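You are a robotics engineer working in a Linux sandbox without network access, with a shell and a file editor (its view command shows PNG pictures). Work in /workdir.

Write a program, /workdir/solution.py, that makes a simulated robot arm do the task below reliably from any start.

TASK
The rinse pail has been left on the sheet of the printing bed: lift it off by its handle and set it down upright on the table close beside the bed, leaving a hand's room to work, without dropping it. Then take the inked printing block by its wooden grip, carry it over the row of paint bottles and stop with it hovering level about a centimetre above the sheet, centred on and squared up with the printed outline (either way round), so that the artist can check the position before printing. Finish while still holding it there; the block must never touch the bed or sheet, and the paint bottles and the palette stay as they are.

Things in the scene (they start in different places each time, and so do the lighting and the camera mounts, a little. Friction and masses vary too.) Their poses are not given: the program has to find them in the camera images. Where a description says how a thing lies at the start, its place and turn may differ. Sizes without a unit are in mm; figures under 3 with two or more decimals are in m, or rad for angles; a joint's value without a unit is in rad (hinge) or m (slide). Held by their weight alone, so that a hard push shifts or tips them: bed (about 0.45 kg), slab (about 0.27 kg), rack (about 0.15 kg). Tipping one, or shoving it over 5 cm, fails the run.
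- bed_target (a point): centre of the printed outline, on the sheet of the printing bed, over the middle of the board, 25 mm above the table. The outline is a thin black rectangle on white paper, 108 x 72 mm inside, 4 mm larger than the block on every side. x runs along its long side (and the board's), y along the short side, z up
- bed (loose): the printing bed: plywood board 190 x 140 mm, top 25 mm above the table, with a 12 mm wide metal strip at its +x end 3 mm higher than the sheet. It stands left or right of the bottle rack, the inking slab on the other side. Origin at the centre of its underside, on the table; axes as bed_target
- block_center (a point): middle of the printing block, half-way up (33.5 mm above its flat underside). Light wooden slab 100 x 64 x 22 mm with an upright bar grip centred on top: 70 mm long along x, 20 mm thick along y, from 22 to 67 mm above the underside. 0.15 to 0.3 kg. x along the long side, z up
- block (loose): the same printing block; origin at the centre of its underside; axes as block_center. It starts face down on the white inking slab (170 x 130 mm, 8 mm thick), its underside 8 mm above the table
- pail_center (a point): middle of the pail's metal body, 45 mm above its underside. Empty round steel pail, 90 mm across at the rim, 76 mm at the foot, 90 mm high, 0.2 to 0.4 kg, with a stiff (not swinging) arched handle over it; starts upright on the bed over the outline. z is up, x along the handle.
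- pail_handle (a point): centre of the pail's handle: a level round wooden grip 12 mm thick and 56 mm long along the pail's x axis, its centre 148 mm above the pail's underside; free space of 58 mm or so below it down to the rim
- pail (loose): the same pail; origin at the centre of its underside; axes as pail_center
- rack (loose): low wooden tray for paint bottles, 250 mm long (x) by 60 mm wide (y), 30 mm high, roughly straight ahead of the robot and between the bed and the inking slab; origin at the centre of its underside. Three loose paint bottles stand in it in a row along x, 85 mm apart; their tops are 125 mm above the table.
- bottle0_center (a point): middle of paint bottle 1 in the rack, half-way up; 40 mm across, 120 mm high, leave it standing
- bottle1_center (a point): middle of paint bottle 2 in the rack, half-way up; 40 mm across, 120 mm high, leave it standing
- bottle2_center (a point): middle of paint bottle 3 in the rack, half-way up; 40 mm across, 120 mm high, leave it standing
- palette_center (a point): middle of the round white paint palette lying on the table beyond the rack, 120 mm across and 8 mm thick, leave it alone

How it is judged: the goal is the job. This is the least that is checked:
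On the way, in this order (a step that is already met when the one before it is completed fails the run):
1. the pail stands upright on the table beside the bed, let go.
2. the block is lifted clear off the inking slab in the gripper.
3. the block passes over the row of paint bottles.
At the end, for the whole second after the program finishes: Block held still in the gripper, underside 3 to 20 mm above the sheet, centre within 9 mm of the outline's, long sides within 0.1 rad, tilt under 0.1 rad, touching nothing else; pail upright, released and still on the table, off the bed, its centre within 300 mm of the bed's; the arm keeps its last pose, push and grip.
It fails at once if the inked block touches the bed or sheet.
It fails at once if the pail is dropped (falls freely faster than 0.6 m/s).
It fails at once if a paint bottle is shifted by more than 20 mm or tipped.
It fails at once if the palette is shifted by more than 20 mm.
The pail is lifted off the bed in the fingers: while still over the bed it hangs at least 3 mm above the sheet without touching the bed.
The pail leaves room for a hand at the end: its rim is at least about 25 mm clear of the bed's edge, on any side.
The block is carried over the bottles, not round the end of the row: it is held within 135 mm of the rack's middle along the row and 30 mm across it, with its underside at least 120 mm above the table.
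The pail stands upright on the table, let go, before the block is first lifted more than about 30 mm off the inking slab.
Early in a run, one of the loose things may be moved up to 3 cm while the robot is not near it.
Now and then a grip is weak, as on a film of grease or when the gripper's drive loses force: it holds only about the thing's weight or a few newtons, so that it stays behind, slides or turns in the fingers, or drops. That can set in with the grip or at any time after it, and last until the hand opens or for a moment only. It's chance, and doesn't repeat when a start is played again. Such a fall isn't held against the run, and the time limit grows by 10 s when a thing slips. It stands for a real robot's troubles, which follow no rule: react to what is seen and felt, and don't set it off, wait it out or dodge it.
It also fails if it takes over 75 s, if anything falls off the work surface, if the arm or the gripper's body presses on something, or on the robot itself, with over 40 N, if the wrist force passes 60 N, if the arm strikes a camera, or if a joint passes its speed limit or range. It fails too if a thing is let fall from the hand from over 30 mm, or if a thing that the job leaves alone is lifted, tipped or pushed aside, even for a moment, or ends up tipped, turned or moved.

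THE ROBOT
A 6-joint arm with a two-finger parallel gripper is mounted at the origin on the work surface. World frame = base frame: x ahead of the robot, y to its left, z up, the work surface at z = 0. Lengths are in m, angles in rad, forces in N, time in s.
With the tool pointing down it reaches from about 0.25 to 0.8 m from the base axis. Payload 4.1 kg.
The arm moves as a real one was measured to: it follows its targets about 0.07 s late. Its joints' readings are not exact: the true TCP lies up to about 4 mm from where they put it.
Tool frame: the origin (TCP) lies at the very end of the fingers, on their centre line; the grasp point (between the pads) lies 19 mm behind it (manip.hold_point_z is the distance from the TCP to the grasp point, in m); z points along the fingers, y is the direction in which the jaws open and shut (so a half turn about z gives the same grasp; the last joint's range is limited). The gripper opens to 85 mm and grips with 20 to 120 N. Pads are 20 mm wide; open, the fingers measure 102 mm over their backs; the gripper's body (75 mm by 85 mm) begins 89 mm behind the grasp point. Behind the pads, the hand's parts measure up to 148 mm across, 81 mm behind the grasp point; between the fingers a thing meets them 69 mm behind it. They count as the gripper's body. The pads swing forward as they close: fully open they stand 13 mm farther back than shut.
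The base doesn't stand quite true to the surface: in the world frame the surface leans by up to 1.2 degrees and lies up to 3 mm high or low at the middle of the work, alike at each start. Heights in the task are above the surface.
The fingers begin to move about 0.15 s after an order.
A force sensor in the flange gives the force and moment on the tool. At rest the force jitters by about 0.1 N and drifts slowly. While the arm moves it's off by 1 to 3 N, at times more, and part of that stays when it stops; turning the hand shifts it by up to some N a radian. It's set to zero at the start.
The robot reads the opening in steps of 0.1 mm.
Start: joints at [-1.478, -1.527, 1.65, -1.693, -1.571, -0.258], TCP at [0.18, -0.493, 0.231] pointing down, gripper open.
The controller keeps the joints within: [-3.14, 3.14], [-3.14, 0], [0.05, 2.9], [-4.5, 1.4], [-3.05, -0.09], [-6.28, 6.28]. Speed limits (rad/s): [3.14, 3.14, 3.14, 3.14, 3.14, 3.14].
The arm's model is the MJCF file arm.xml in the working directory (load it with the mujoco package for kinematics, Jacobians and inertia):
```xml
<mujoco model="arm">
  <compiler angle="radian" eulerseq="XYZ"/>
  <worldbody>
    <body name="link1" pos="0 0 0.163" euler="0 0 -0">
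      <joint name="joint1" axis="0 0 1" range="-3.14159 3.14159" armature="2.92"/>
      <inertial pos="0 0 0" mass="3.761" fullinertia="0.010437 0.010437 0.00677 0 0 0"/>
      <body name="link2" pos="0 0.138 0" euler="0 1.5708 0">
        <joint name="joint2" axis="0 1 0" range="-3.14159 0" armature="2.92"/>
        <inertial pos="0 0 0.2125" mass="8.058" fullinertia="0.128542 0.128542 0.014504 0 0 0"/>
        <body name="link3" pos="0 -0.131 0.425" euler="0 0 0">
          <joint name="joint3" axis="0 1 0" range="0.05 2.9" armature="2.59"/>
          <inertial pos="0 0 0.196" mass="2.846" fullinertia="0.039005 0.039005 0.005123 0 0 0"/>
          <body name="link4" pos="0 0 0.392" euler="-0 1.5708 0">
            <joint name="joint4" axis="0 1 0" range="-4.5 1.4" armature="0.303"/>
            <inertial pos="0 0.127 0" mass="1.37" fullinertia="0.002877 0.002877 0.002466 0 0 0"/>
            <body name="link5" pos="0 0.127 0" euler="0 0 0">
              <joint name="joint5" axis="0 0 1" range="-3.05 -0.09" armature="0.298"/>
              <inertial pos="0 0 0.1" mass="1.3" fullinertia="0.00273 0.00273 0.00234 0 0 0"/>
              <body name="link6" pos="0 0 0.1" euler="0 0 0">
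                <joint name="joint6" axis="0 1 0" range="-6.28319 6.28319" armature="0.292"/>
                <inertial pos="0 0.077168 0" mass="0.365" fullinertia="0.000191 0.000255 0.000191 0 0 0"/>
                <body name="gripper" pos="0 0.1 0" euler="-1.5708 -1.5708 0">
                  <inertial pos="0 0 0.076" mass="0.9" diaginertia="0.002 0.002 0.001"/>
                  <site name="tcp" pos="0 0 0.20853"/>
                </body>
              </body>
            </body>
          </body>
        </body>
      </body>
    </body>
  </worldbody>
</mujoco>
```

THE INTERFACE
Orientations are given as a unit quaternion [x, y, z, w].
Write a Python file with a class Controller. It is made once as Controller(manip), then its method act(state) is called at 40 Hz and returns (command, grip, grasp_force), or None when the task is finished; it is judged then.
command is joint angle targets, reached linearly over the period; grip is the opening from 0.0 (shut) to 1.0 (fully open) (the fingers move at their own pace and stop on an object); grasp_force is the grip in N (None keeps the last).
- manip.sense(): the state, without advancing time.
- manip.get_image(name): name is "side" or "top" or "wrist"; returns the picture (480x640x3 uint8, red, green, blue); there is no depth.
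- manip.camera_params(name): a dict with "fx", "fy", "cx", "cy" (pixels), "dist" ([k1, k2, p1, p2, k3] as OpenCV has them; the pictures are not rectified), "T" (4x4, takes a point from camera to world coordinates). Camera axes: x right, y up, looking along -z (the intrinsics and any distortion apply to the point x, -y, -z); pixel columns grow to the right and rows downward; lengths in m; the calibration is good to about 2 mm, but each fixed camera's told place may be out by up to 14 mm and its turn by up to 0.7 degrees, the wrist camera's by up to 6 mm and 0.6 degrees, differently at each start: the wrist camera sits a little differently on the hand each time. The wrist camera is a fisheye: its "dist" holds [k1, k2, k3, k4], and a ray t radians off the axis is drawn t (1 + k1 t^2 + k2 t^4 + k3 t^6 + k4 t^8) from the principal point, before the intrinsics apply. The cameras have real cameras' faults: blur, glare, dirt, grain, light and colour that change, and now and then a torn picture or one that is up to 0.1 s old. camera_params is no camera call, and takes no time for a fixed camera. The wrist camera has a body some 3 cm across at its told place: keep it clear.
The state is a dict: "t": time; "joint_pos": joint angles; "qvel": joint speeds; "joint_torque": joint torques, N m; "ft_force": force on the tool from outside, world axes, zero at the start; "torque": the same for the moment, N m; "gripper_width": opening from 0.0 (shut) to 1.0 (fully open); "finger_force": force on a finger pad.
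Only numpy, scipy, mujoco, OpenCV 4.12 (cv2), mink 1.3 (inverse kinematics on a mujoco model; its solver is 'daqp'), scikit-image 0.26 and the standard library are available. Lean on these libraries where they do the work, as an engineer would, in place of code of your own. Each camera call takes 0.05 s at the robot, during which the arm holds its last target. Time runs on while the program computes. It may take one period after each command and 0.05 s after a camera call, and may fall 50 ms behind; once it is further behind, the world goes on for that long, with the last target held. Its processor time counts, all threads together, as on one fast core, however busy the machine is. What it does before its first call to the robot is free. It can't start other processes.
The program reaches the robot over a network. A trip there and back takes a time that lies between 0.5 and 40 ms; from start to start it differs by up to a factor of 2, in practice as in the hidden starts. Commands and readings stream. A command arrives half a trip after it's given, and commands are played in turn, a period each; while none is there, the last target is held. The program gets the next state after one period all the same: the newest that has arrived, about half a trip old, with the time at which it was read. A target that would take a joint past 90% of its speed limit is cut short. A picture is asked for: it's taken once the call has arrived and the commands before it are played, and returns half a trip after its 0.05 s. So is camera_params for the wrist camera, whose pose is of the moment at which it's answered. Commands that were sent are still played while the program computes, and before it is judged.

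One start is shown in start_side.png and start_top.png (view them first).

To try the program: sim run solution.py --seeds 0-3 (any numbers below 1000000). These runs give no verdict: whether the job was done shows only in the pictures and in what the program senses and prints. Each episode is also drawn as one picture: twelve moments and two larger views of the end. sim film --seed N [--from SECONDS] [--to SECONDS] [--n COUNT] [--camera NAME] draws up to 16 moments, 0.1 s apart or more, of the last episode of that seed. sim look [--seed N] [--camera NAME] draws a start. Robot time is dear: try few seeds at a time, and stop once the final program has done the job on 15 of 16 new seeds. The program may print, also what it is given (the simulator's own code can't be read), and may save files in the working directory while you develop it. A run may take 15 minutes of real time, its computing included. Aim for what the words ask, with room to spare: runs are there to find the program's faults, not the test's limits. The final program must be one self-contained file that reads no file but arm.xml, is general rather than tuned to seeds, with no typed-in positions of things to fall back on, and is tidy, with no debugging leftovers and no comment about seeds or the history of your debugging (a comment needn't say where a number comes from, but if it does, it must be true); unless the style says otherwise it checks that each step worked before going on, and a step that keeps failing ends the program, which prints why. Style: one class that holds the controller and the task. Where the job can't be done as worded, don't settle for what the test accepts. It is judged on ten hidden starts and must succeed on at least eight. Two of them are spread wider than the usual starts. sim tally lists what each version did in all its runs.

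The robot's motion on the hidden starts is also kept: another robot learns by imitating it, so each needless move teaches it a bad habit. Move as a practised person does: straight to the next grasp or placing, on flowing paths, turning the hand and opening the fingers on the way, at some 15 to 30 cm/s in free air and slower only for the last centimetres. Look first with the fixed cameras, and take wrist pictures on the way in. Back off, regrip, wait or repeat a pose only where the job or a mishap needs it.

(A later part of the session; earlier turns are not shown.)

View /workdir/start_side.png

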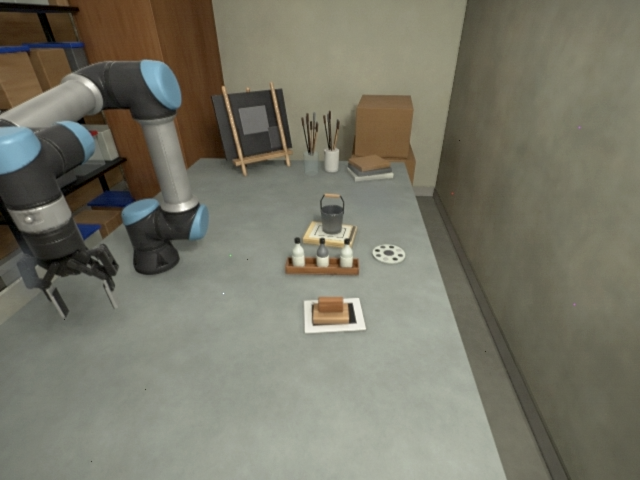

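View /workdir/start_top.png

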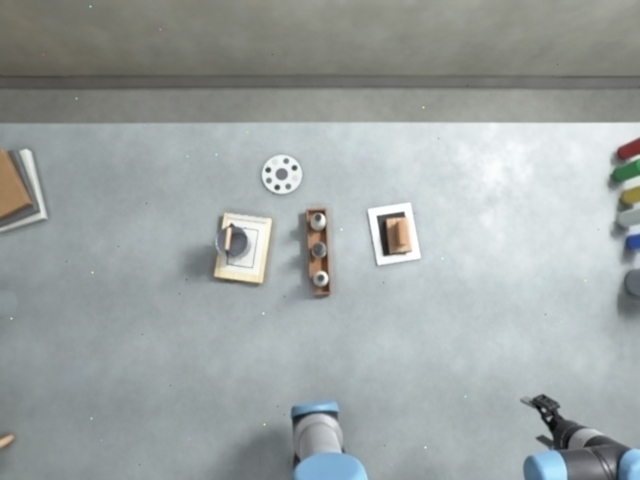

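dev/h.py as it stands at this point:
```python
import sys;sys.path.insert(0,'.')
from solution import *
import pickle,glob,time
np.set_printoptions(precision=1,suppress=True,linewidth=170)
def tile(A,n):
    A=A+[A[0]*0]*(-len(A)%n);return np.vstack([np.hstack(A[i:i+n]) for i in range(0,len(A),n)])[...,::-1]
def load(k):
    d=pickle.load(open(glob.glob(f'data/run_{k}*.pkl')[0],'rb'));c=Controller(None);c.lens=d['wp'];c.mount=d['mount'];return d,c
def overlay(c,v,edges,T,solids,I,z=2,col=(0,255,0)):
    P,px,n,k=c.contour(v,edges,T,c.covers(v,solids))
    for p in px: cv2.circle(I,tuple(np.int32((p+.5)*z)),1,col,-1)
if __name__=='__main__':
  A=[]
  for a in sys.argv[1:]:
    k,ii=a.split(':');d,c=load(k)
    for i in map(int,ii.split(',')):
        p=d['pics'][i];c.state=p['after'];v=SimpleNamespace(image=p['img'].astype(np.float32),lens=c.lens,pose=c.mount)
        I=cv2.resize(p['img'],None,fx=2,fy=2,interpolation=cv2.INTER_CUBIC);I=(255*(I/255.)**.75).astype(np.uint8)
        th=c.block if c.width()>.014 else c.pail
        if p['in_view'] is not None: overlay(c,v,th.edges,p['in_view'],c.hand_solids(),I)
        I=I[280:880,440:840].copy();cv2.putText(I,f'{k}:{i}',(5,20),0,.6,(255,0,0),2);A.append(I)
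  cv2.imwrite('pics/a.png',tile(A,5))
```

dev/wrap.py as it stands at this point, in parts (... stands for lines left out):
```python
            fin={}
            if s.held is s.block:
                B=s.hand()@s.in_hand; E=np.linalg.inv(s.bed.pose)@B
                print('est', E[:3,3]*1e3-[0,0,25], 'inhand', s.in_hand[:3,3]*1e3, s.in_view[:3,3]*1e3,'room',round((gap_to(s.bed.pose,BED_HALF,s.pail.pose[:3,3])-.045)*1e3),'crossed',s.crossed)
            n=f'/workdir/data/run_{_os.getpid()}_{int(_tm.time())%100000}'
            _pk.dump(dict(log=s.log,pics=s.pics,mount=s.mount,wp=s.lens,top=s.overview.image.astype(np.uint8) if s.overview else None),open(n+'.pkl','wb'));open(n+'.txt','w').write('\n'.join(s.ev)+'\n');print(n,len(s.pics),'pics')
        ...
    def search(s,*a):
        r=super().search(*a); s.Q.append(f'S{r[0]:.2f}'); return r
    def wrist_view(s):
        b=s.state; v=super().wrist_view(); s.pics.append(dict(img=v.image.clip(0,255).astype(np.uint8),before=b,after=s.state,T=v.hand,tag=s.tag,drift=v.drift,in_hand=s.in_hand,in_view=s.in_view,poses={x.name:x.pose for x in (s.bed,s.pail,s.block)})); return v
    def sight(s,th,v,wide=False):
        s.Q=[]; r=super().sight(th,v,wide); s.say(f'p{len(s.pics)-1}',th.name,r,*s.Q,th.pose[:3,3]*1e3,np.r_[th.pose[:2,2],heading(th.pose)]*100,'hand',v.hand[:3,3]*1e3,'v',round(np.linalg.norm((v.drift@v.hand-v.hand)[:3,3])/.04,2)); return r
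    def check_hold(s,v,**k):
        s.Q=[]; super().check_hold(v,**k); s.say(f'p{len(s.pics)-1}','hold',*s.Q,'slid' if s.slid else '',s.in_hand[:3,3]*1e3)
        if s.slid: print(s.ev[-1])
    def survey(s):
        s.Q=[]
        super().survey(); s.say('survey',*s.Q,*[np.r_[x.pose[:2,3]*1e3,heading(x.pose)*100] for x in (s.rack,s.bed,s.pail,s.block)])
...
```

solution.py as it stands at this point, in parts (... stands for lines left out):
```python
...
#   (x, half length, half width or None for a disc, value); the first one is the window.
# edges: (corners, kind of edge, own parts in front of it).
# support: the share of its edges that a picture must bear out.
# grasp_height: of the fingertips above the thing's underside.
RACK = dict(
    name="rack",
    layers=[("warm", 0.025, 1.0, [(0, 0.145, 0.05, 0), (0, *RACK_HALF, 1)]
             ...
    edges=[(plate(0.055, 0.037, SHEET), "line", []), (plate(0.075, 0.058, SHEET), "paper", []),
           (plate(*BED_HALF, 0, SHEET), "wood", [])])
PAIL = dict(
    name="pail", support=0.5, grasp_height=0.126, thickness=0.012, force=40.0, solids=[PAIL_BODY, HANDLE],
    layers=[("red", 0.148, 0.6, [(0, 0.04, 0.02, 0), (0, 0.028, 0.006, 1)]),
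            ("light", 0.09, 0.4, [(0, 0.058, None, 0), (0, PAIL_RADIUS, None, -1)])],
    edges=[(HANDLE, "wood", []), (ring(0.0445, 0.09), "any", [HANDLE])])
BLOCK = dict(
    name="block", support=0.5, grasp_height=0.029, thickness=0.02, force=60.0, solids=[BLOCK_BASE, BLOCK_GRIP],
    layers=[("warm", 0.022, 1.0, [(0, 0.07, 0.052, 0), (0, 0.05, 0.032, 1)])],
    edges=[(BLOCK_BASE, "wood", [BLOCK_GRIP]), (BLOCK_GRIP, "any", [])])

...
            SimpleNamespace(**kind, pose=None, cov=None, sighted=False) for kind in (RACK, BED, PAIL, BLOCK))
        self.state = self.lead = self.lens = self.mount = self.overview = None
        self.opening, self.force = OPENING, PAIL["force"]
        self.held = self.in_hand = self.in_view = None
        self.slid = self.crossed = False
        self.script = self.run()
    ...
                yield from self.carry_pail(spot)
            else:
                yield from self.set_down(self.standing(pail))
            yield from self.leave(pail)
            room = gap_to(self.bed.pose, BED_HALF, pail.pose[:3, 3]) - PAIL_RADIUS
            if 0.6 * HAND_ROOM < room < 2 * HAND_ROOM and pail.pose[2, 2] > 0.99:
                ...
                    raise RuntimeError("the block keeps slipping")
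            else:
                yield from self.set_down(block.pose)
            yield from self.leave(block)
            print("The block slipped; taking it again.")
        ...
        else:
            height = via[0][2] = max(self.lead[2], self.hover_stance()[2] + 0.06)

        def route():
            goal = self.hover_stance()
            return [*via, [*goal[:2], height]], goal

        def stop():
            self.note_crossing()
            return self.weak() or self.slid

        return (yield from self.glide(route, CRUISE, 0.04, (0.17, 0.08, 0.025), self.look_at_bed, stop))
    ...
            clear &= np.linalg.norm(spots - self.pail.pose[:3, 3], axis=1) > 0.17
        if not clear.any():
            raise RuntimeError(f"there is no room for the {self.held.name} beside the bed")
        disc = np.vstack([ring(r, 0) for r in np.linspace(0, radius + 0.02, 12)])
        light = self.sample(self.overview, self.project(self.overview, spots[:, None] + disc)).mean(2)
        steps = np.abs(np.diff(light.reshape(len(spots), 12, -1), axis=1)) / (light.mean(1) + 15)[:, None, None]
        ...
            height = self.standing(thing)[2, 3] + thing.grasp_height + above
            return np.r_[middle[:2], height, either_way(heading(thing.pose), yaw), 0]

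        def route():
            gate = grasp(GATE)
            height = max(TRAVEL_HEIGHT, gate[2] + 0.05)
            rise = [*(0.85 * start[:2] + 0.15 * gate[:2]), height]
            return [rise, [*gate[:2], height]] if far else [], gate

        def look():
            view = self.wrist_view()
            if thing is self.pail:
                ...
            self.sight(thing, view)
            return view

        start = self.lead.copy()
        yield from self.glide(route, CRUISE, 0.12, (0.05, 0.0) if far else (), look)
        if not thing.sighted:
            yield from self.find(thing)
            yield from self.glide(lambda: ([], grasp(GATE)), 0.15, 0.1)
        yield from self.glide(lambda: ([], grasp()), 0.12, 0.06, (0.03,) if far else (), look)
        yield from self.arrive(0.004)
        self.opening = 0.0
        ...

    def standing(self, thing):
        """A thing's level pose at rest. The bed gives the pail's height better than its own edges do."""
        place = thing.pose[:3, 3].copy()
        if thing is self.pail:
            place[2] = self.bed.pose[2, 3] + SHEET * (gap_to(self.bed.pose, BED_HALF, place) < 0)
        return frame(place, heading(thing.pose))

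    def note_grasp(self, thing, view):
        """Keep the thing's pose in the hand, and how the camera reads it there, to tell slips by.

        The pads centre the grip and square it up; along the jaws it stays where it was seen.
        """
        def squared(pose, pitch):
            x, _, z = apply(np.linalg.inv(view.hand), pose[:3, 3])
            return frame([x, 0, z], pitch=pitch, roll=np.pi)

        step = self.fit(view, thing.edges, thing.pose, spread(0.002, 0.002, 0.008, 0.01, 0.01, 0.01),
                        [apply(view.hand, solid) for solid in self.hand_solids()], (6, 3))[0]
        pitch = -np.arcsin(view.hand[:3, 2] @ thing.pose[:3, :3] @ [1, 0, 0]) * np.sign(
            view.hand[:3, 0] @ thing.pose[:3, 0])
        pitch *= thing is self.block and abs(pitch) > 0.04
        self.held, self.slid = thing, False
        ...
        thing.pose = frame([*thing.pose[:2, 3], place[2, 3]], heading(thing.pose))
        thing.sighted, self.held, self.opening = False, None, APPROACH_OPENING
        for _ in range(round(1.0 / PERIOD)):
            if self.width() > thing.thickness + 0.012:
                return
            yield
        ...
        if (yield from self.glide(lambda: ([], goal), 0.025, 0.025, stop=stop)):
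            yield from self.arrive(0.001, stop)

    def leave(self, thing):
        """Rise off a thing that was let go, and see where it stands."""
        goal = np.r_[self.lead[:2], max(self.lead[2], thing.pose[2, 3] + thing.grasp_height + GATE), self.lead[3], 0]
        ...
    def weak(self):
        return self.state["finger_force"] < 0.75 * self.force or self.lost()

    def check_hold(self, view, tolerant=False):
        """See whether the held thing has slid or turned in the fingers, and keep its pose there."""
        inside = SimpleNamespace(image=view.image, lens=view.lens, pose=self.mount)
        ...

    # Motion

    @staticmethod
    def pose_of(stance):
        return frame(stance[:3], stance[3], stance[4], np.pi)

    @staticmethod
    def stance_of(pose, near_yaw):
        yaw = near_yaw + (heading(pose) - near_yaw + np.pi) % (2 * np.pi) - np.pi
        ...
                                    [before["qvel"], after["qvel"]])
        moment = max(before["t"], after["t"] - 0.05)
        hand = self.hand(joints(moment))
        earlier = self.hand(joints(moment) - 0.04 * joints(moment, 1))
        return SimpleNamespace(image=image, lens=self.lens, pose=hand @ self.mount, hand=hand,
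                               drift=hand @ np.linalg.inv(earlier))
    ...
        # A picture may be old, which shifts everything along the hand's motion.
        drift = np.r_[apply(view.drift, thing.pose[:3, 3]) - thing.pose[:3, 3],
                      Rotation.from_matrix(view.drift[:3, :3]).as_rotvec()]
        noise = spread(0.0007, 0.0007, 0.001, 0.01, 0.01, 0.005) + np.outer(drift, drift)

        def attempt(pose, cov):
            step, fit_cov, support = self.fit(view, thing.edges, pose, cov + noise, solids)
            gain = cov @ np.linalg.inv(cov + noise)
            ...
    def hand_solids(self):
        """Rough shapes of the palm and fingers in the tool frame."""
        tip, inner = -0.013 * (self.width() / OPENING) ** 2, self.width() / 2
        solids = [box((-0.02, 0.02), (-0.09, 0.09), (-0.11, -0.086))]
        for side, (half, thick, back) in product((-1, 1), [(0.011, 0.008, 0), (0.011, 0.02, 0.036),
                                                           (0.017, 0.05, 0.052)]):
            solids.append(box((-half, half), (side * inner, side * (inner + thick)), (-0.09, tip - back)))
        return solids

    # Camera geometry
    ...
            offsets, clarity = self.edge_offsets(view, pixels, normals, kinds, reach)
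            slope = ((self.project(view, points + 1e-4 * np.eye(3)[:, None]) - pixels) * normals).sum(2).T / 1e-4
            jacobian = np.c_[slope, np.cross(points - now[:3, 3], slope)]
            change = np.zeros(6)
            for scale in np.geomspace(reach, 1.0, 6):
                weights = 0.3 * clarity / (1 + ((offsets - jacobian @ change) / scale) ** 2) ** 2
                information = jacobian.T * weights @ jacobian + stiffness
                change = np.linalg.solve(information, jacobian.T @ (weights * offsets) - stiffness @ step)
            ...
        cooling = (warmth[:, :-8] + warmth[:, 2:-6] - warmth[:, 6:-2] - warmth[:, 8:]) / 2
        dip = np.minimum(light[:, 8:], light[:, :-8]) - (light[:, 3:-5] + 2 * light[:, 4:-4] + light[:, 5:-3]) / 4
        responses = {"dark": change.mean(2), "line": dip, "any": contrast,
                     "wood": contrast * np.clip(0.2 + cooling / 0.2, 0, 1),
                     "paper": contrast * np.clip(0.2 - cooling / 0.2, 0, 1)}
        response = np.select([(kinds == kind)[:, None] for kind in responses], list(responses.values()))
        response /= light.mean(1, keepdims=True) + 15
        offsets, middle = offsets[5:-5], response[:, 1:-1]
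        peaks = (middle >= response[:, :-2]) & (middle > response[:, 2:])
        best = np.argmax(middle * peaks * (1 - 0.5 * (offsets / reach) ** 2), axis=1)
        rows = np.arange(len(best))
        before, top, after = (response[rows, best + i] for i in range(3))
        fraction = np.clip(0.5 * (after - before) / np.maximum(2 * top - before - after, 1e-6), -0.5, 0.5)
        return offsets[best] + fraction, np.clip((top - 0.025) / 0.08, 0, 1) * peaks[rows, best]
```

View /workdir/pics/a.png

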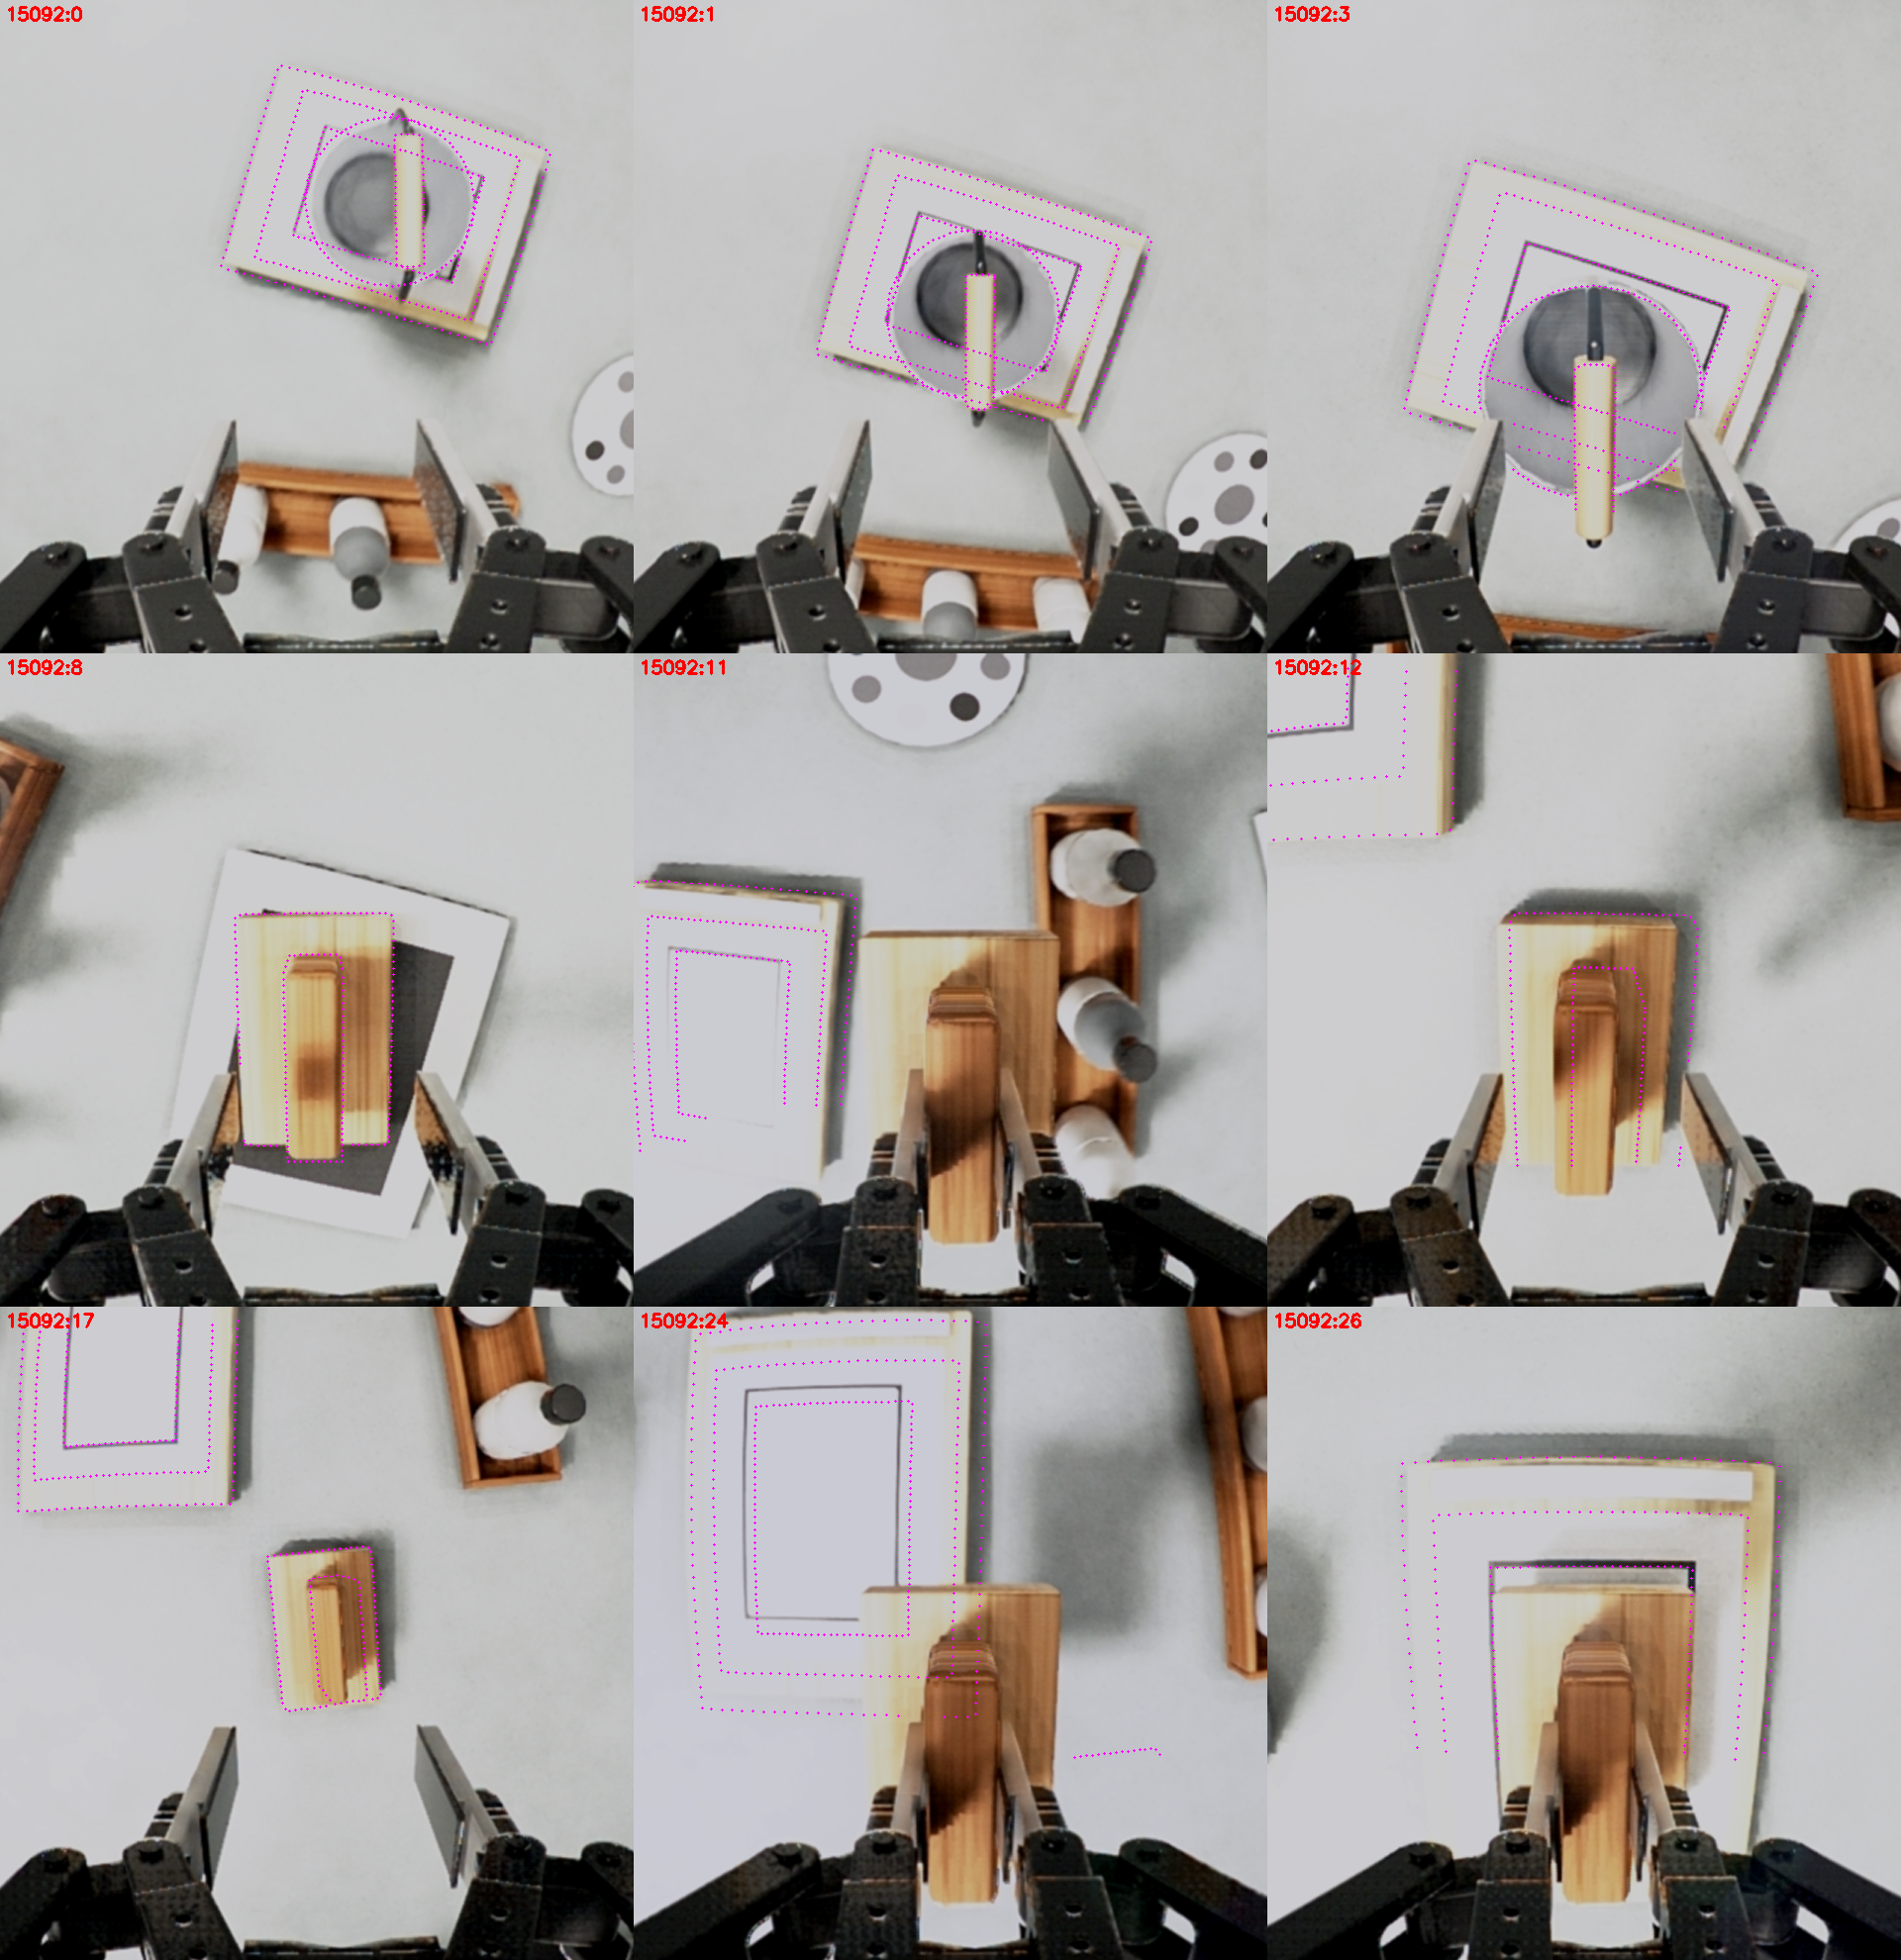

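```bash
cd /workdir; python - <<'E'
s=open('solution.py').read()
def rep(a,b):
    global s
    assert s.count(a)==1,(s.count(a),a); s=s.replace(a,b)
def between(a,b,new):
    global s
    i=s.index(a);j=s.index(b,i);s=s[:i]+new+s[j:]
rep("self.held = self.in_hand = self.in_view = None","self.held = self.in_hand = self.end_bias = None")
rep("# grasp_height: of the fingertips above the thing's underside.","""# grasp_height: of the fingertips above the thing's underside.
# end: a point on the grip's far end, which shows between the fingers.""")
rep("force=40.0, solids=[PAIL_BODY, HANDLE],","force=40.0,\n    solids=[PAIL_BODY, HANDLE], end=(-0.028, 0, 0.153),")
rep("force=60.0, solids=[BLOCK_BASE, BLOCK_GRIP],","force=60.0,\n    solids=[BLOCK_BASE, BLOCK_GRIP], end=(-0.034, 0, 0.066),")
between("    def note_grasp","    def lift(",'''    def note_grasp(self, thing, view):
        """Keep the thing's pose in the hand, and how the camera reads its grip's end, to tell slips by.

        The pads centre the grip and square it up; along the jaws it stays where it was seen.
        """
        x, _, z = apply(np.linalg.inv(view.hand), self.standing(thing)[:3, 3])
        pitch = -np.arcsin(view.hand[:3, 0] @ thing.pose[:3, 2])
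        self.held, self.slid = thing, False
        self.in_hand = frame([x, 0, z], pitch=pitch if thing is self.block and abs(pitch) > 0.05 else 0, roll=np.pi)
        self.end_bias = self.end_drop(view, 0, 10) or 0.0
        self.in_hand[2, 3] -= view.hand[2, 3] - self.lead[2]

''')
between("    def check_hold","    # Motion",'''    def end_drop(self, view, expected, reach):
        """How much lower than believed the held thing's far end shows; None if it is not clear."""
        inside = SimpleNamespace(image=view.image, lens=view.lens, pose=self.mount)
        end = apply(self.in_hand, self.held.end + np.outer(np.linspace(-1, 1, 5), [0, self.held.thickness / 4, 0]))
        drops = np.linspace(-0.02, 0.06, 17)
        rows = self.project(inside, end[2] + np.outer(drops, [0, 0, 1]))[:, 1]
        pixels = self.project(inside, end + [0, 0, expected])
        offsets, clarity = self.edge_offsets(inside, pixels, np.tile([0.0, 1.0], (5, 1)), np.full(5, "wood"), reach)
        if np.median(clarity) < 0.5 or np.median(np.abs(offsets - np.median(offsets))) > 1:
            return None
        return np.interp(-np.median(pixels[:, 1] + offsets), -rows, drops)

    def check_hold(self, view, tolerant=False):
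        """See whether the held thing has slid down in the fingers, and keep its pose there.

        Any slide counts as a slip; if tolerant, only one that leaves too little of the grip between the pads.
        """
        drop = self.end_drop(view, self.end_bias, 3)
        if drop is None:
            drop = self.end_drop(view, self.end_bias + 0.014, 16)
        if drop is None or drop - self.end_bias < (0.006 if self.held is self.pail else 0.003):
            return
        self.in_hand[2, 3] += drop - self.end_bias
        self.slid = not tolerant or self.in_hand[2, 3] - self.held.grasp_height > 0.015

''')
rep("box((-0.02, 0.02), (-0.09, 0.09), (-0.11, -0.086))","box((-0.02, 0.02), (-0.09, 0.09), (-0.14, -0.123))")
between("        for side, (half, thick, back)","        return solids",'''        for side, (half, thick, back) in product((-1, 1), [(0.011, 0.008, 0), (0.011, 0.02, 0.052),
                                                           (0.017, 0.05, 0.075)]):
            solids.append(box((-half, half), (side * inner, side * (inner + thick)), (-0.125, tip - back)))
''')
rep("np.clip(0.2 + cooling / 0.2, 0, 1)","np.clip(0.03 + cooling / 0.15, 0, 1)")
rep("np.clip(0.2 - cooling / 0.2, 0, 1)","np.clip(0.03 - cooling / 0.15, 0, 1)")
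rep("""        response /= light.mean(1, keepdims=True) + 15
""","""        grain = np.percentile(contrast, 30) + 0.005 * light.mean() + 0.5
""")
rep("np.clip((top - 0.025) / 0.08, 0, 1)","np.clip((top / grain - 1.5) / 4, 0, 1)")
rep("            change = np.zeros(6)\n","            trust = clarity * np.where(kinds == \"line\", 1.0, 0.25)\n            change = np.zeros(6)\n")
rep("weights = 0.3 * clarity /","weights = trust /")
between("        def attempt(pose, cov):","    @staticmethod\n    def at_height",'''        support, pose, cov = 0.0, None, None
        if thing.sighted:
            prior = thing.cov + spread(0.0015, 0.0015, 0.0007, 0.002, 0.002, 0.008)
            step, fit_cov, support = self.fit(view, thing.edges, thing.pose, prior + noise, solids)
            gain = prior @ np.linalg.inv(prior + noise)
            pose, cov = nudge(thing.pose, gain @ step), prior - gain @ (prior + noise - fit_cov) @ gain.T
        if support < thing.support + 0.15:
            yaws = None if wide else heading(thing.pose) + np.linspace(-0.16, 0.16, 5)
            _, match = self.search(view, thing, thing.pose[:3, 3], 0.2 if wide else 0.075, 0.003, yaws)
            if thing is self.pail and self.bed.sighted:
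                match = self.at_height(view, match, self.rest_height(match))
            for tilt, height in [(0.012, 0.005), (0.08, 0.015)][:1 + wide]:
                step, fit_cov, fit_support = self.fit(view, thing.edges, match,
                                                      spread(0.005, 0.005, height, tilt, tilt, 0.05), solids)
                if fit_support > support + 0.15:
                    support, pose, cov = fit_support, nudge(match, step), fit_cov + noise
        if support < thing.support:
            return False
        thing.pose, thing.cov, thing.sighted = pose, cov, True
        return True

''')
rep("""+ np.outer(drift, drift)

""","""+ np.outer(drift, drift)
""")
rep("joints(moment) - 0.04 * joints","joints(moment) - 0.05 * joints")
rep("""        place = thing.pose[:3, 3].copy()
        if thing is self.pail:
            place[2] = self.bed.pose[2, 3] + SHEET * (gap_to(self.bed.pose, BED_HALF, place) < 0)
        return frame(place, heading(thing.pose))
""","""        height = self.rest_height(thing.pose) if thing is self.pail else thing.pose[2, 3]
        return frame([*thing.pose[:2, 3], height], heading(thing.pose))

    def rest_height(self, pose):
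        \"\"\"Height of the sheet or the table under a pose.\"\"\"
        return self.bed.pose[2, 3] + SHEET * (gap_to(self.bed.pose, BED_HALF, pose[:3, 3]) < 0)
""")
rep("np.linspace(0, radius + 0.02, 12)","np.linspace(0, radius + 0.04, 12)")
between("        def route():\n            gate = grasp(GATE)","        def look():",'''        def route():
            gate = grasp(GATE)
            height = max(TRAVEL_HEIGHT, gate[2] + 0.05) if far else max(start[2], gate[2] + 0.02)
            clear = [[*start[:2], min(start[2] + 0.06, height)]] if start[2] < TRAVEL_HEIGHT - 0.01 else []
            return [*clear, [*(0.85 * start[:2] + 0.15 * gate[:2]), height], [*gate[:2], height]], gate

''')
between("        start = self.lead.copy()\n        yield from self.glide(route","        if not thing.sighted",'''        start = self.lead.copy()
        astride = np.linalg.norm(grasp()[:2] - start[:2]) < 0.012 and abs(grasp()[3] - start[3]) < 0.2
        if not astride:
            yield from self.glide(route, CRUISE, 0.12, (0.05, 0.0) if far else (0.0,), look)
''')
rep("(0.03,) if far else (), look)","() if astride else (0.03,), look)")
between("    def leave(","    def find(",'''    def look_after(self, thing):
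        """See where a thing stands that was let go or lost."""
        if not self.sight(thing, self.wrist_view()):
            yield from self.find(thing)

''')
s=s.replace("self.leave(","self.look_after(")
rep("self.width() > thing.thickness + 0.012","self.width() > thing.thickness + 0.02")
open('solution.py','w').write(s)
w=open('dev/wrap.py').read().replace("in_view=s.in_view","in_view=s.in_hand,bias=s.end_bias").replace(", s.in_view[:3,3]*1e3",",'bias',round(s.end_bias*1e3,1)").replace(' leave ',' look_after ').replace('/.04,2','/.05,2').replace("in_hand=s.in_hand,in_view=s.in_hand","in_hand=None if s.in_hand is None else s.in_hand.copy(),in_view=None if s.in_hand is None else s.in_hand.copy()")
w=w.replace("    def survey(s):","    def end_drop(s,*a):\n        r=super().end_drop(*a); s.Q.append('none' if r is None else f'{(r-(s.end_bias or 0))*1e3:.1f}mm'); return r\n    def survey(s):")
open('dev/wrap.py','w').write(w)
E
python dev/t6.py | tail -n +13
cat > dev/t7.py <<'E'
import sys;sys.path.insert(0,'dev')
from h import *
for k in (15092,15091,15093,15095):
    d,c=load(k);P=d['pics'];print('==',k)
    for th in (c.bed,c.pail,c.block): th.pose=P[0]['poses'][th.name]
    of=c.fit;Q=[]
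    def ff(*a): r=of(*a);Q.append(round(float(r[2]),2));return r
    c.fit=ff
    for i,p in enumerate(P):
        c.state=p['after'];v=SimpleNamespace(image=p['img'].astype(np.float32),lens=c.lens,pose=p['T']@c.mount,hand=p['T'],drift=p['drift'])
        tag=p['tag'];pail=p['T'][2,3]>.11 and i<9 and np.linalg.norm(p['T'][:2,3]-c.pail.pose[:2,3])<.2
        if tag in('pick','leave','find'):
            c.held=None;ths=[c.bed,c.pail] if pail else [c.block]
            if tag=='leave': ths=ths[-1:];ths[0].pose=p['poses'][ths[0].name].copy();ths[0].pose[2,3]=min(ths[0].pose[2,3],.025 if pail else .008);ths[0].sighted=False
        else: ths=[c.bed] if tag!='lift' else [];print(i,'drop',c.end_drop(v,c.end_bias,3) and round((c.end_drop(v,c.end_bias,3)-c.end_bias)*1e3,1))
        for th in ths:
            Q.clear();ok=c.sight(th,v);print(i,tag,th.name,ok,Q,th.pose[:3,3]*1e3,np.r_[th.pose[:2,2],heading(th.pose)]*100)
        if tag=='pick' and i+1<len(P) and P[i+1]['tag']=='lift' or (k,i)==(15092,18):
            c.lead=[l for l in d['log'] if l[2]=='lift' and l[0]['t']>p['after']['t']][0][1];c.note_grasp(ths[-1],v);print('   bias',round(c.end_bias*1e3,1))
        if k!=15092 and i>16:break
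E
python dev/t7.py
```

```text
5478 1 pail 2:q0.24 no 3:q0.54 [ 0 -5 -7  1] 4:q0.64 [ 0 -5 -8 -1] 5:q0.68 [ 0 -4 -9  0] 56ms
5478 1 block 13:q0.49 no 14:q0.53 [ 2 -5  3  2] 15:q0.47 no 16:q0.61 [-1  0  0  0] 17:q0.21 no 33ms
5478 1 bed 2:q0.55 [10 14  2 -1] 3:q0.54 [1 0 1 0] 4:q0.53 [0 0 2 0] 11:q0.55 [1 0 4 0] 23:q0.03 no 24:q0.22 no 43ms
5479 1 pail 2:q0.53 [ 2  4 -3  2] 3:q0.53 [13 15  3  6] 4:q0.67 [ 0  1 -5  1] 5:q0.66 [ 0  1 -2  0] 51ms
5479 1 block 13:q0.56 [1 2 1 2] 14:q0.70 [1 1 4 1] 15:q0.77 [0 0 0 0] 16:q0.76 [0 0 1 0] 17:q0.82 [0 0 0 0] 34ms
5479 1 bed 2:q0.70 [-1  1  0  1] 3:q0.81 [12 11  1  6] 4:q0.89 [ 0  0 -4  0] 11:q0.82 [0 0 4 1] 23:q0.75 [ 1 -1  5 -1] 24:q0.76 [ 0  0  3 -1] 43ms
5479 2.2 pail 2:q0.59 [ 1  5 -9  3] 3:q0.59 [11 12 -2  7] 4:q0.60 [ 0  1 -5  0] 5:q0.66 [ 0  1 -2  0] 49ms
5479 2.2 block 13:q0.42 no 14:q0.50 [1 1 5 1] 15:q0.65 [1 0 1 0] 16:q0.65 [ 0  0 -1  0] 17:q0.67 [ 0  0 -1  0] 33ms
5479 2.2 bed 2:q0.74 [0 1 4 1] 3:q0.72 [12 12  4  6] 4:q0.74 [ 0  0 -2  0] 11:q0.79 [0 0 5 1] 23:q0.88 [ 1 -1  5 -1] 24:q0.77 [ 1  0  4 -1] 44ms
5479 0.4 pail 2:q0.52 [ 3  4 -3  2] 3:q0.52 [13 15  3  6] 4:q0.66 [ 0  1 -5  1] 5:q0.62 [ 0  1 -2  0] 51ms
5479 0.4 block 13:q0.55 [1 1 2 0] 14:q0.74 [1 1 2 1] 15:q0.80 [0 0 1 0] 16:q0.80 [0 0 1 0] 17:q0.82 [-1  0  0  0] 34ms
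5479 0.4 bed 2:q0.63 [-1  1  0  1] 3:q0.76 [12 11  1  6] 4:q0.88 [ 0  0 -4  0] 11:q0.75 [0 0 5 1] 23:q0.71 [ 1 -1  5 -1] 24:q0.74 [ 0  0  3 -1] 62ms
5481 1 pail 2:q0.52 [1 1 4 3] 3:q0.61 [ 1  0 -3  1] 4:q0.65 [ 1  0 -3  0] 5:q0.71 [ 1  0 -2  0] 53ms
5481 1 block 13:q0.62 [  3 -16   0   0] 14:q0.65 [ 1  0  1 -1] 15:q0.81 [0 0 0 0] 16:q0.85 [ 0  0 -1  0] 17:q0.85 [ 0  0 -2  0] 38ms
5481 1 bed 2:q0.36 [ 1 -1  3  0] 3:q0.66 [1 0 2 1] 4:q0.73 [1 0 1 0] 11:q0.65 [ 1  0  5 -1] 23:q0.71 [0 2 2 1] 24:q0.71 [2 7 3 1] 54ms
5481 2.2 pail 2:q0.25 no 3:q0.30 no 4:q0.22 no 5:q0.15 no 54ms
5481 2.2 block 13:q0.30 no 14:q0.32 no 15:q0.57 [2 0 3 0] 16:q0.59 [ 1  0 -1  0] 17:q0.57 [ 0  0 -2  0] 36ms
5481 2.2 bed 2:q0.17 no 3:q0.13 no 4:q0.25 no 11:q0.32 [  0 -10   8  -1] 23:q0.03 no 24:q0.06 no 43ms
5481 0.4 pail 2:q0.46 no 3:q0.61 [ 1  0 -2  1] 4:q0.66 [ 1  0 -2  1] 5:q0.70 [ 1  0 -2  0] 53ms
5481 0.4 block 13:q0.60 [  3 -17  -2   0] 14:q0.57 [ 0  0  4 -1] 15:q0.77 [-1  0 -1  0] 16:q0.74 [-1  0 -2  0] 17:q0.78 [-1  1 -2  0] 36ms
5481 0.4 bed 2:q0.34 [ 1 -1  3  0] 3:q0.62 [1 0 2 1] 4:q0.67 [1 0 1 0] 11:q0.62 [ 1  0  5 -1] 23:q0.65 [0 1 2 1] 24:q0.63 [2 7 3 1] 45ms
5480 1 pail 2:q0.66 [ 2  0 -2  1] 3:q0.76 [11  9 -3  6] 4:q0.71 [ 1 -1 -1  2] 5:q0.66 [0 0 2 0] 54ms
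5480 1 block 13:q0.58 [1 0 2 0] 14:q0.84 [0 2 1 1] 15:q0.84 [0 0 1 0] 16:q0.88 [0 0 0 0] 17:q0.88 [0 0 0 0] 36ms
5480 1 bed 2:q0.91 [1 3 2 2] 3:q0.95 [ 9 12  3  8] 4:q1.00 [0 0 0 0] 11:q0.65 [0 3 3 0] 46ms
5480 2.2 pail 2:q0.39 no 3:q0.35 no 4:q0.37 no 5:q0.86 [ 0 -3 -9  0] 54ms
5480 2.2 block 13:q0.38 no 14:q0.25 no 15:q0.77 [1 0 3 0] 16:q0.84 [1 0 2 0] 17:q0.83 [1 0 1 0] 35ms
5480 2.2 bed 2:q0.49 [0 4 7 1] 3:q0.48 [ 8 13  8  7] 4:q0.59 [0 0 4 0] 11:q0.35 [0 3 9 0] 46ms
5480 0.4 pail 2:q0.63 [ 2  0 -2  1] 3:q0.74 [11  9 -2  8] 4:q0.66 [ 1 -1  3  0] 5:q0.63 [0 0 2 0] 55ms
5480 0.4 block 13:q0.54 [ 1 -1  2  0] 14:q0.84 [0 2 0 0] 15:q0.83 [0 0 0 0] 16:q0.84 [0 0 0 0] 17:q0.84 [0 0 0 0] 36ms
5480 0.4 bed 2:q0.88 [1 3 2 2] 3:q0.93 [ 9 12  3  8] 4:q0.97 [0 0 0 0] 11:q0.64 [0 3 3 0] 47ms
== 15092
0 pick bed False [0.28] [569.6 181.9   0. ] [  0.   -0.  -26.2]
0 pick pail False [0.47] [566.6 181.9  25. ] [   0.    -0.  -157.1]
1 pick bed True [0.34] [567.9 182.2   0.2] [  0.2   0.  -29. ]
1 pick pail True [0.65] [560.5 182.2  23.6] [  -0.7   -0.6 -155. ]
2 pick bed True [0.39, 0.39] [568.1 182.7  -1.1] [  0.2  -0.3 -28.9]
2 pick pail True [0.64, 0.55] [561.6 183.   21.1] [  -1.2   -1.2 -154.8]
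3 pick bed True [0.35, 0.35] [567.9 182.2  -1.4] [ -0.   -0.5 -28.8]
3 pick pail True [0.73] [562.  181.3  19.6] [  -1.5   -1.4 -154.9]
   bias -0.7
4 drop 0.2
5 leave pail True [0.79] [607.5 368.4 -10.1] [ -0.9  -0.5 159.3]
6 pick block False [0.42] [ 603. -246.    8.] [ 0.   0.  39.3]
7 pick block True [0.59] [ 598.7 -250.7    8.8] [ 0.1  0.8 38.6]
8 pick block True [0.62, 0.66] [ 598.3 -250.8    8.9] [ 0.3  0.9 38.8]
9 pick block True [0.64, 0.64] [ 598.2 -250.7    9.7] [ 0.5  1.  39. ]
   bias -0.8
10 drop None
11 drop None
11 carry_block bed True [0.36, 0.27] [568.3 182.5  -1.3] [  0.4  -1.1 -28.6]
12 leave block False [0.29] [362.3 112.3   4.6] [  0.   -0.  -24.6]
13 pick block False [0.21] [362.3 112.3   4.6] [  0.   -0.  -24.6]
   bias 0.0
14 drop None
15 leave block False [0.26] [363.6 108.7   8. ] [  0.   -0.  -26.1]
16 find block False [0.34] [363.6 108.7   8. ] [  0.   -0.  -26.1]
17 find block True [0.55] [364.5 106.1   1.7] [  0.3   0.2 -17.7]
18 pick block True [0.66] [362.5 104.5  -2.7] [  0.1   0.5 -18.3]
   bias 1.0
19 leave block False [0.21] [362.3  98.    2.3] [  0.   -0.  -17.9]
20 find block False [0.41] [362.3  98.    2.3] [  0.   -0.  -17.9]
21 pick block False [0.34] [362.3  98.    2.3] [  0.   -0.  -17.9]
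   bias 2.9
22 drop 0.2
23 drop 0.1
23 carry_block bed True [0.45, 0.26] [568.  183.6  -1. ] [ -0.2  -1.8 -28.3]
24 drop 0.3
24 carry_block bed True [0.55] [569.7 183.    1.1] [ -0.4  -1.2 -28.2]
25 drop 0.4
25 carry_block bed True [0.61] [568.8 183.2   0.2] [ -0.3  -1.6 -28.3]
26 drop 0.3
26 hover bed True [0.53] [568.1 183.4  -0.8] [  0.1  -1.8 -28.7]
== 15091
0 pick bed True [0.71] [ 527.9 -247.     4.3] [-0.2  0.1 27.8]
0 pick pail False [0.44] [ 518.6 -226.9   25. ] [ 0.   0.  26.2]
1 pick bed True [0.85] [ 526.5 -248.1    3.8] [ 0.4  0.3 26.9]
1 pick pail True [0.56] [ 529.5 -252.9   23.8] [-0.4  1.4 34. ]
2 pick bed True [0.91] [ 527.8 -247.9    3.1] [ 0.5  0.6 27.2]
2 pick pail True [0.75] [ 528.9 -253.9   23.4] [-0.9  1.9 33.8]
3 pick bed True [0.95] [ 527.5 -247.9    1. ] [ 0.5  1.  27.4]
3 pick pail True [0.78] [ 528.3 -253.5   22.3] [-0.8  1.9 33.5]
   bias 3.7
4 drop -1.1
5 leave pail True [0.81] [ 580.5 -431.3    2.8] [-0.1  1.1 33.3]
6 pick block True [0.71] [540.2 252.4   0.8] [ 0.5 -0.7 36.5]
7 pick block True [0.81] [539.8 244.2   4.3] [ 0.6 -0.2 36. ]
8 pick block True [0.8] [539.  243.6   4.4] [ 0.8  0.4 35.7]
9 pick block True [0.66] [538.6 243.2   2. ] [ 0.9  0.7 35.6]
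   bias 3.1
10 drop -1.7
11 leave block True [0.61] [538.3 243.2   6.4] [ 0.   1.1 35.5]
12 pick block True [0.75] [538.3 243.2   2.6] [ 0.3  1.3 35.8]
   bias 1.5
13 drop 0.9
14 drop -0.8
14 carry_block bed True [0.74] [ 528.5 -247.9    2.2] [ 0.4  1.7 26.8]
15 leave block True [0.7] [ 701.6 -144.6   -1.4] [-0.9  0.6 27.2]
16 pick block True [0.74] [ 701.8 -144.4   -1.1] [-1.   0.5 27. ]
   bias 2.5
17 drop -1.5
== 15093
0 pick bed True [0.68] [ 578.9 -172.3   -4. ] [-0.3  0.   4.6]
0 pick pail False [0.23] [ 546.4 -193.9   25. ] [  0.    0.  130.9]
1 pick bed True [0.4, 0.78] [ 563.4 -181.9   -1.7] [-0.2 -0.1  5.5]
1 pick pail True [0.88] [ 551.8 -180.2    9.5] [ -0.5   0.8 127.9]
2 pick bed True [0.72] [ 562.6 -182.6   -2.1] [-0.7 -0.1  5.2]
2 pick pail True [0.83] [ 550.8 -181.5    9.2] [ -0.6   1.4 127.5]
3 pick bed True [0.7] [ 562.  -182.8   -1.8] [-0.9  0.3  5. ]
3 pick pail True [0.76] [ 550.  -182.3   12.2] [ -0.7   1.7 127.2]
   bias 1.6
4 drop -0.5
5 leave pail True [0.79] [ 522.6 -374.2   -9.6] [  -0.7    0.6 -187.7]
6 pick block True [0.6] [556.5 281.    2.5] [-0.1 -1.1  9.5]
7 pick block True [0.73] [556.2 280.8   2.5] [-0.1 -1.   9.4]
8 pick block True [0.78] [555.9 280.    3.3] [-0.1 -0.9  8.7]
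9 pick block True [0.78] [555.8 279.7   3.9] [-0.2 -0.6  8.5]
   bias 0.1
10 drop 0.0
11 drop 0.3
11 carry_block bed True [0.77] [ 560.5 -183.3    1.4] [-0.7  0.9  4.7]
12 drop 0.2
12 carry_block bed True [0.71] [ 559.7 -183.8    1.5] [-0.3  1.   4.6]
13 drop 0.1
13 carry_block bed True [0.96] [ 559.2 -182.8    0.9] [-0.2  1.1  4.9]
14 drop 0.2
14 hover bed True [0.98] [ 558.8 -183.    -1. ] [0.1 1.3 5. ]
== 15095
0 pick bed True [0.44] [541.4 313.   -3.5] [ -0.3  -0.2 -24.2]
0 pick pail True [0.5] [524.6 309.   19.5] [  0.2   0.4 -40.3]
1 pick bed True [0.63] [540.9 312.3  -3.4] [ -0.7  -0.1 -24.2]
1 pick pail True [0.69] [523.6 304.9  17.2] [  0.1   1.5 -41.4]
2 pick bed True [0.68] [540.6 313.2  -3.7] [ -0.8   0.1 -24.6]
2 pick pail True [0.77] [523.9 306.   16.7] [ -0.1   1.9 -42.4]
3 pick bed True [0.69] [540.3 313.3  -4.1] [ -0.8   0.2 -24.7]
3 pick pail True [0.77] [523.9 306.3  17.5] [ -0.2   1.8 -43.2]
   bias 0.2
4 drop 0.2
5 leave pail True [0.76] [523.2 307.7  17. ] [  0.1   1.  -42.4]
6 pick bed True [0.7] [540.2 313.2  -4.4] [ -0.8   0.3 -24.8]
6 pick pail True [0.7] [523.4 307.4  17.9] [ -0.1   1.2 -42.6]
   bias 0.6
7 drop 0.1
8 leave block False [0.0] [ 579. -138.    8.] [  0.   -0.  -13.1]
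9 pick block True [0.63] [ 567.7 -150.1    9.5] [  0.1   0.2 -19.6]
10 pick block True [0.73] [ 567.3 -148.7   10. ] [  0.4   0.3 -19.6]
11 pick block True [0.86] [ 566.6 -149.8    9.1] [  0.6   0.4 -19.2]
12 pick block True [0.81] [ 566.4 -149.5    8.7] [  0.5   0.7 -18.9]
   bias 0.9
13 drop 0.6
14 drop 0.8
14 carry_block bed True [0.57] [540.6 313.4  -3.4] [ -0.9   0.2 -24.3]
15 drop 0.9
15 carry_block bed True [0.76] [540.4 313.1  -3.5] [ -0.7   0.4 -24.1]
16 drop 0.9
16 carry_block bed True [0.76] [539.7 312.8  -3.8] [ -0.6   0.4 -24.5]
17 drop 0.4
17 hover bed True [0.82] [539.2 313.3  -5.1] [ -0.5   0.3 -24.7]
```

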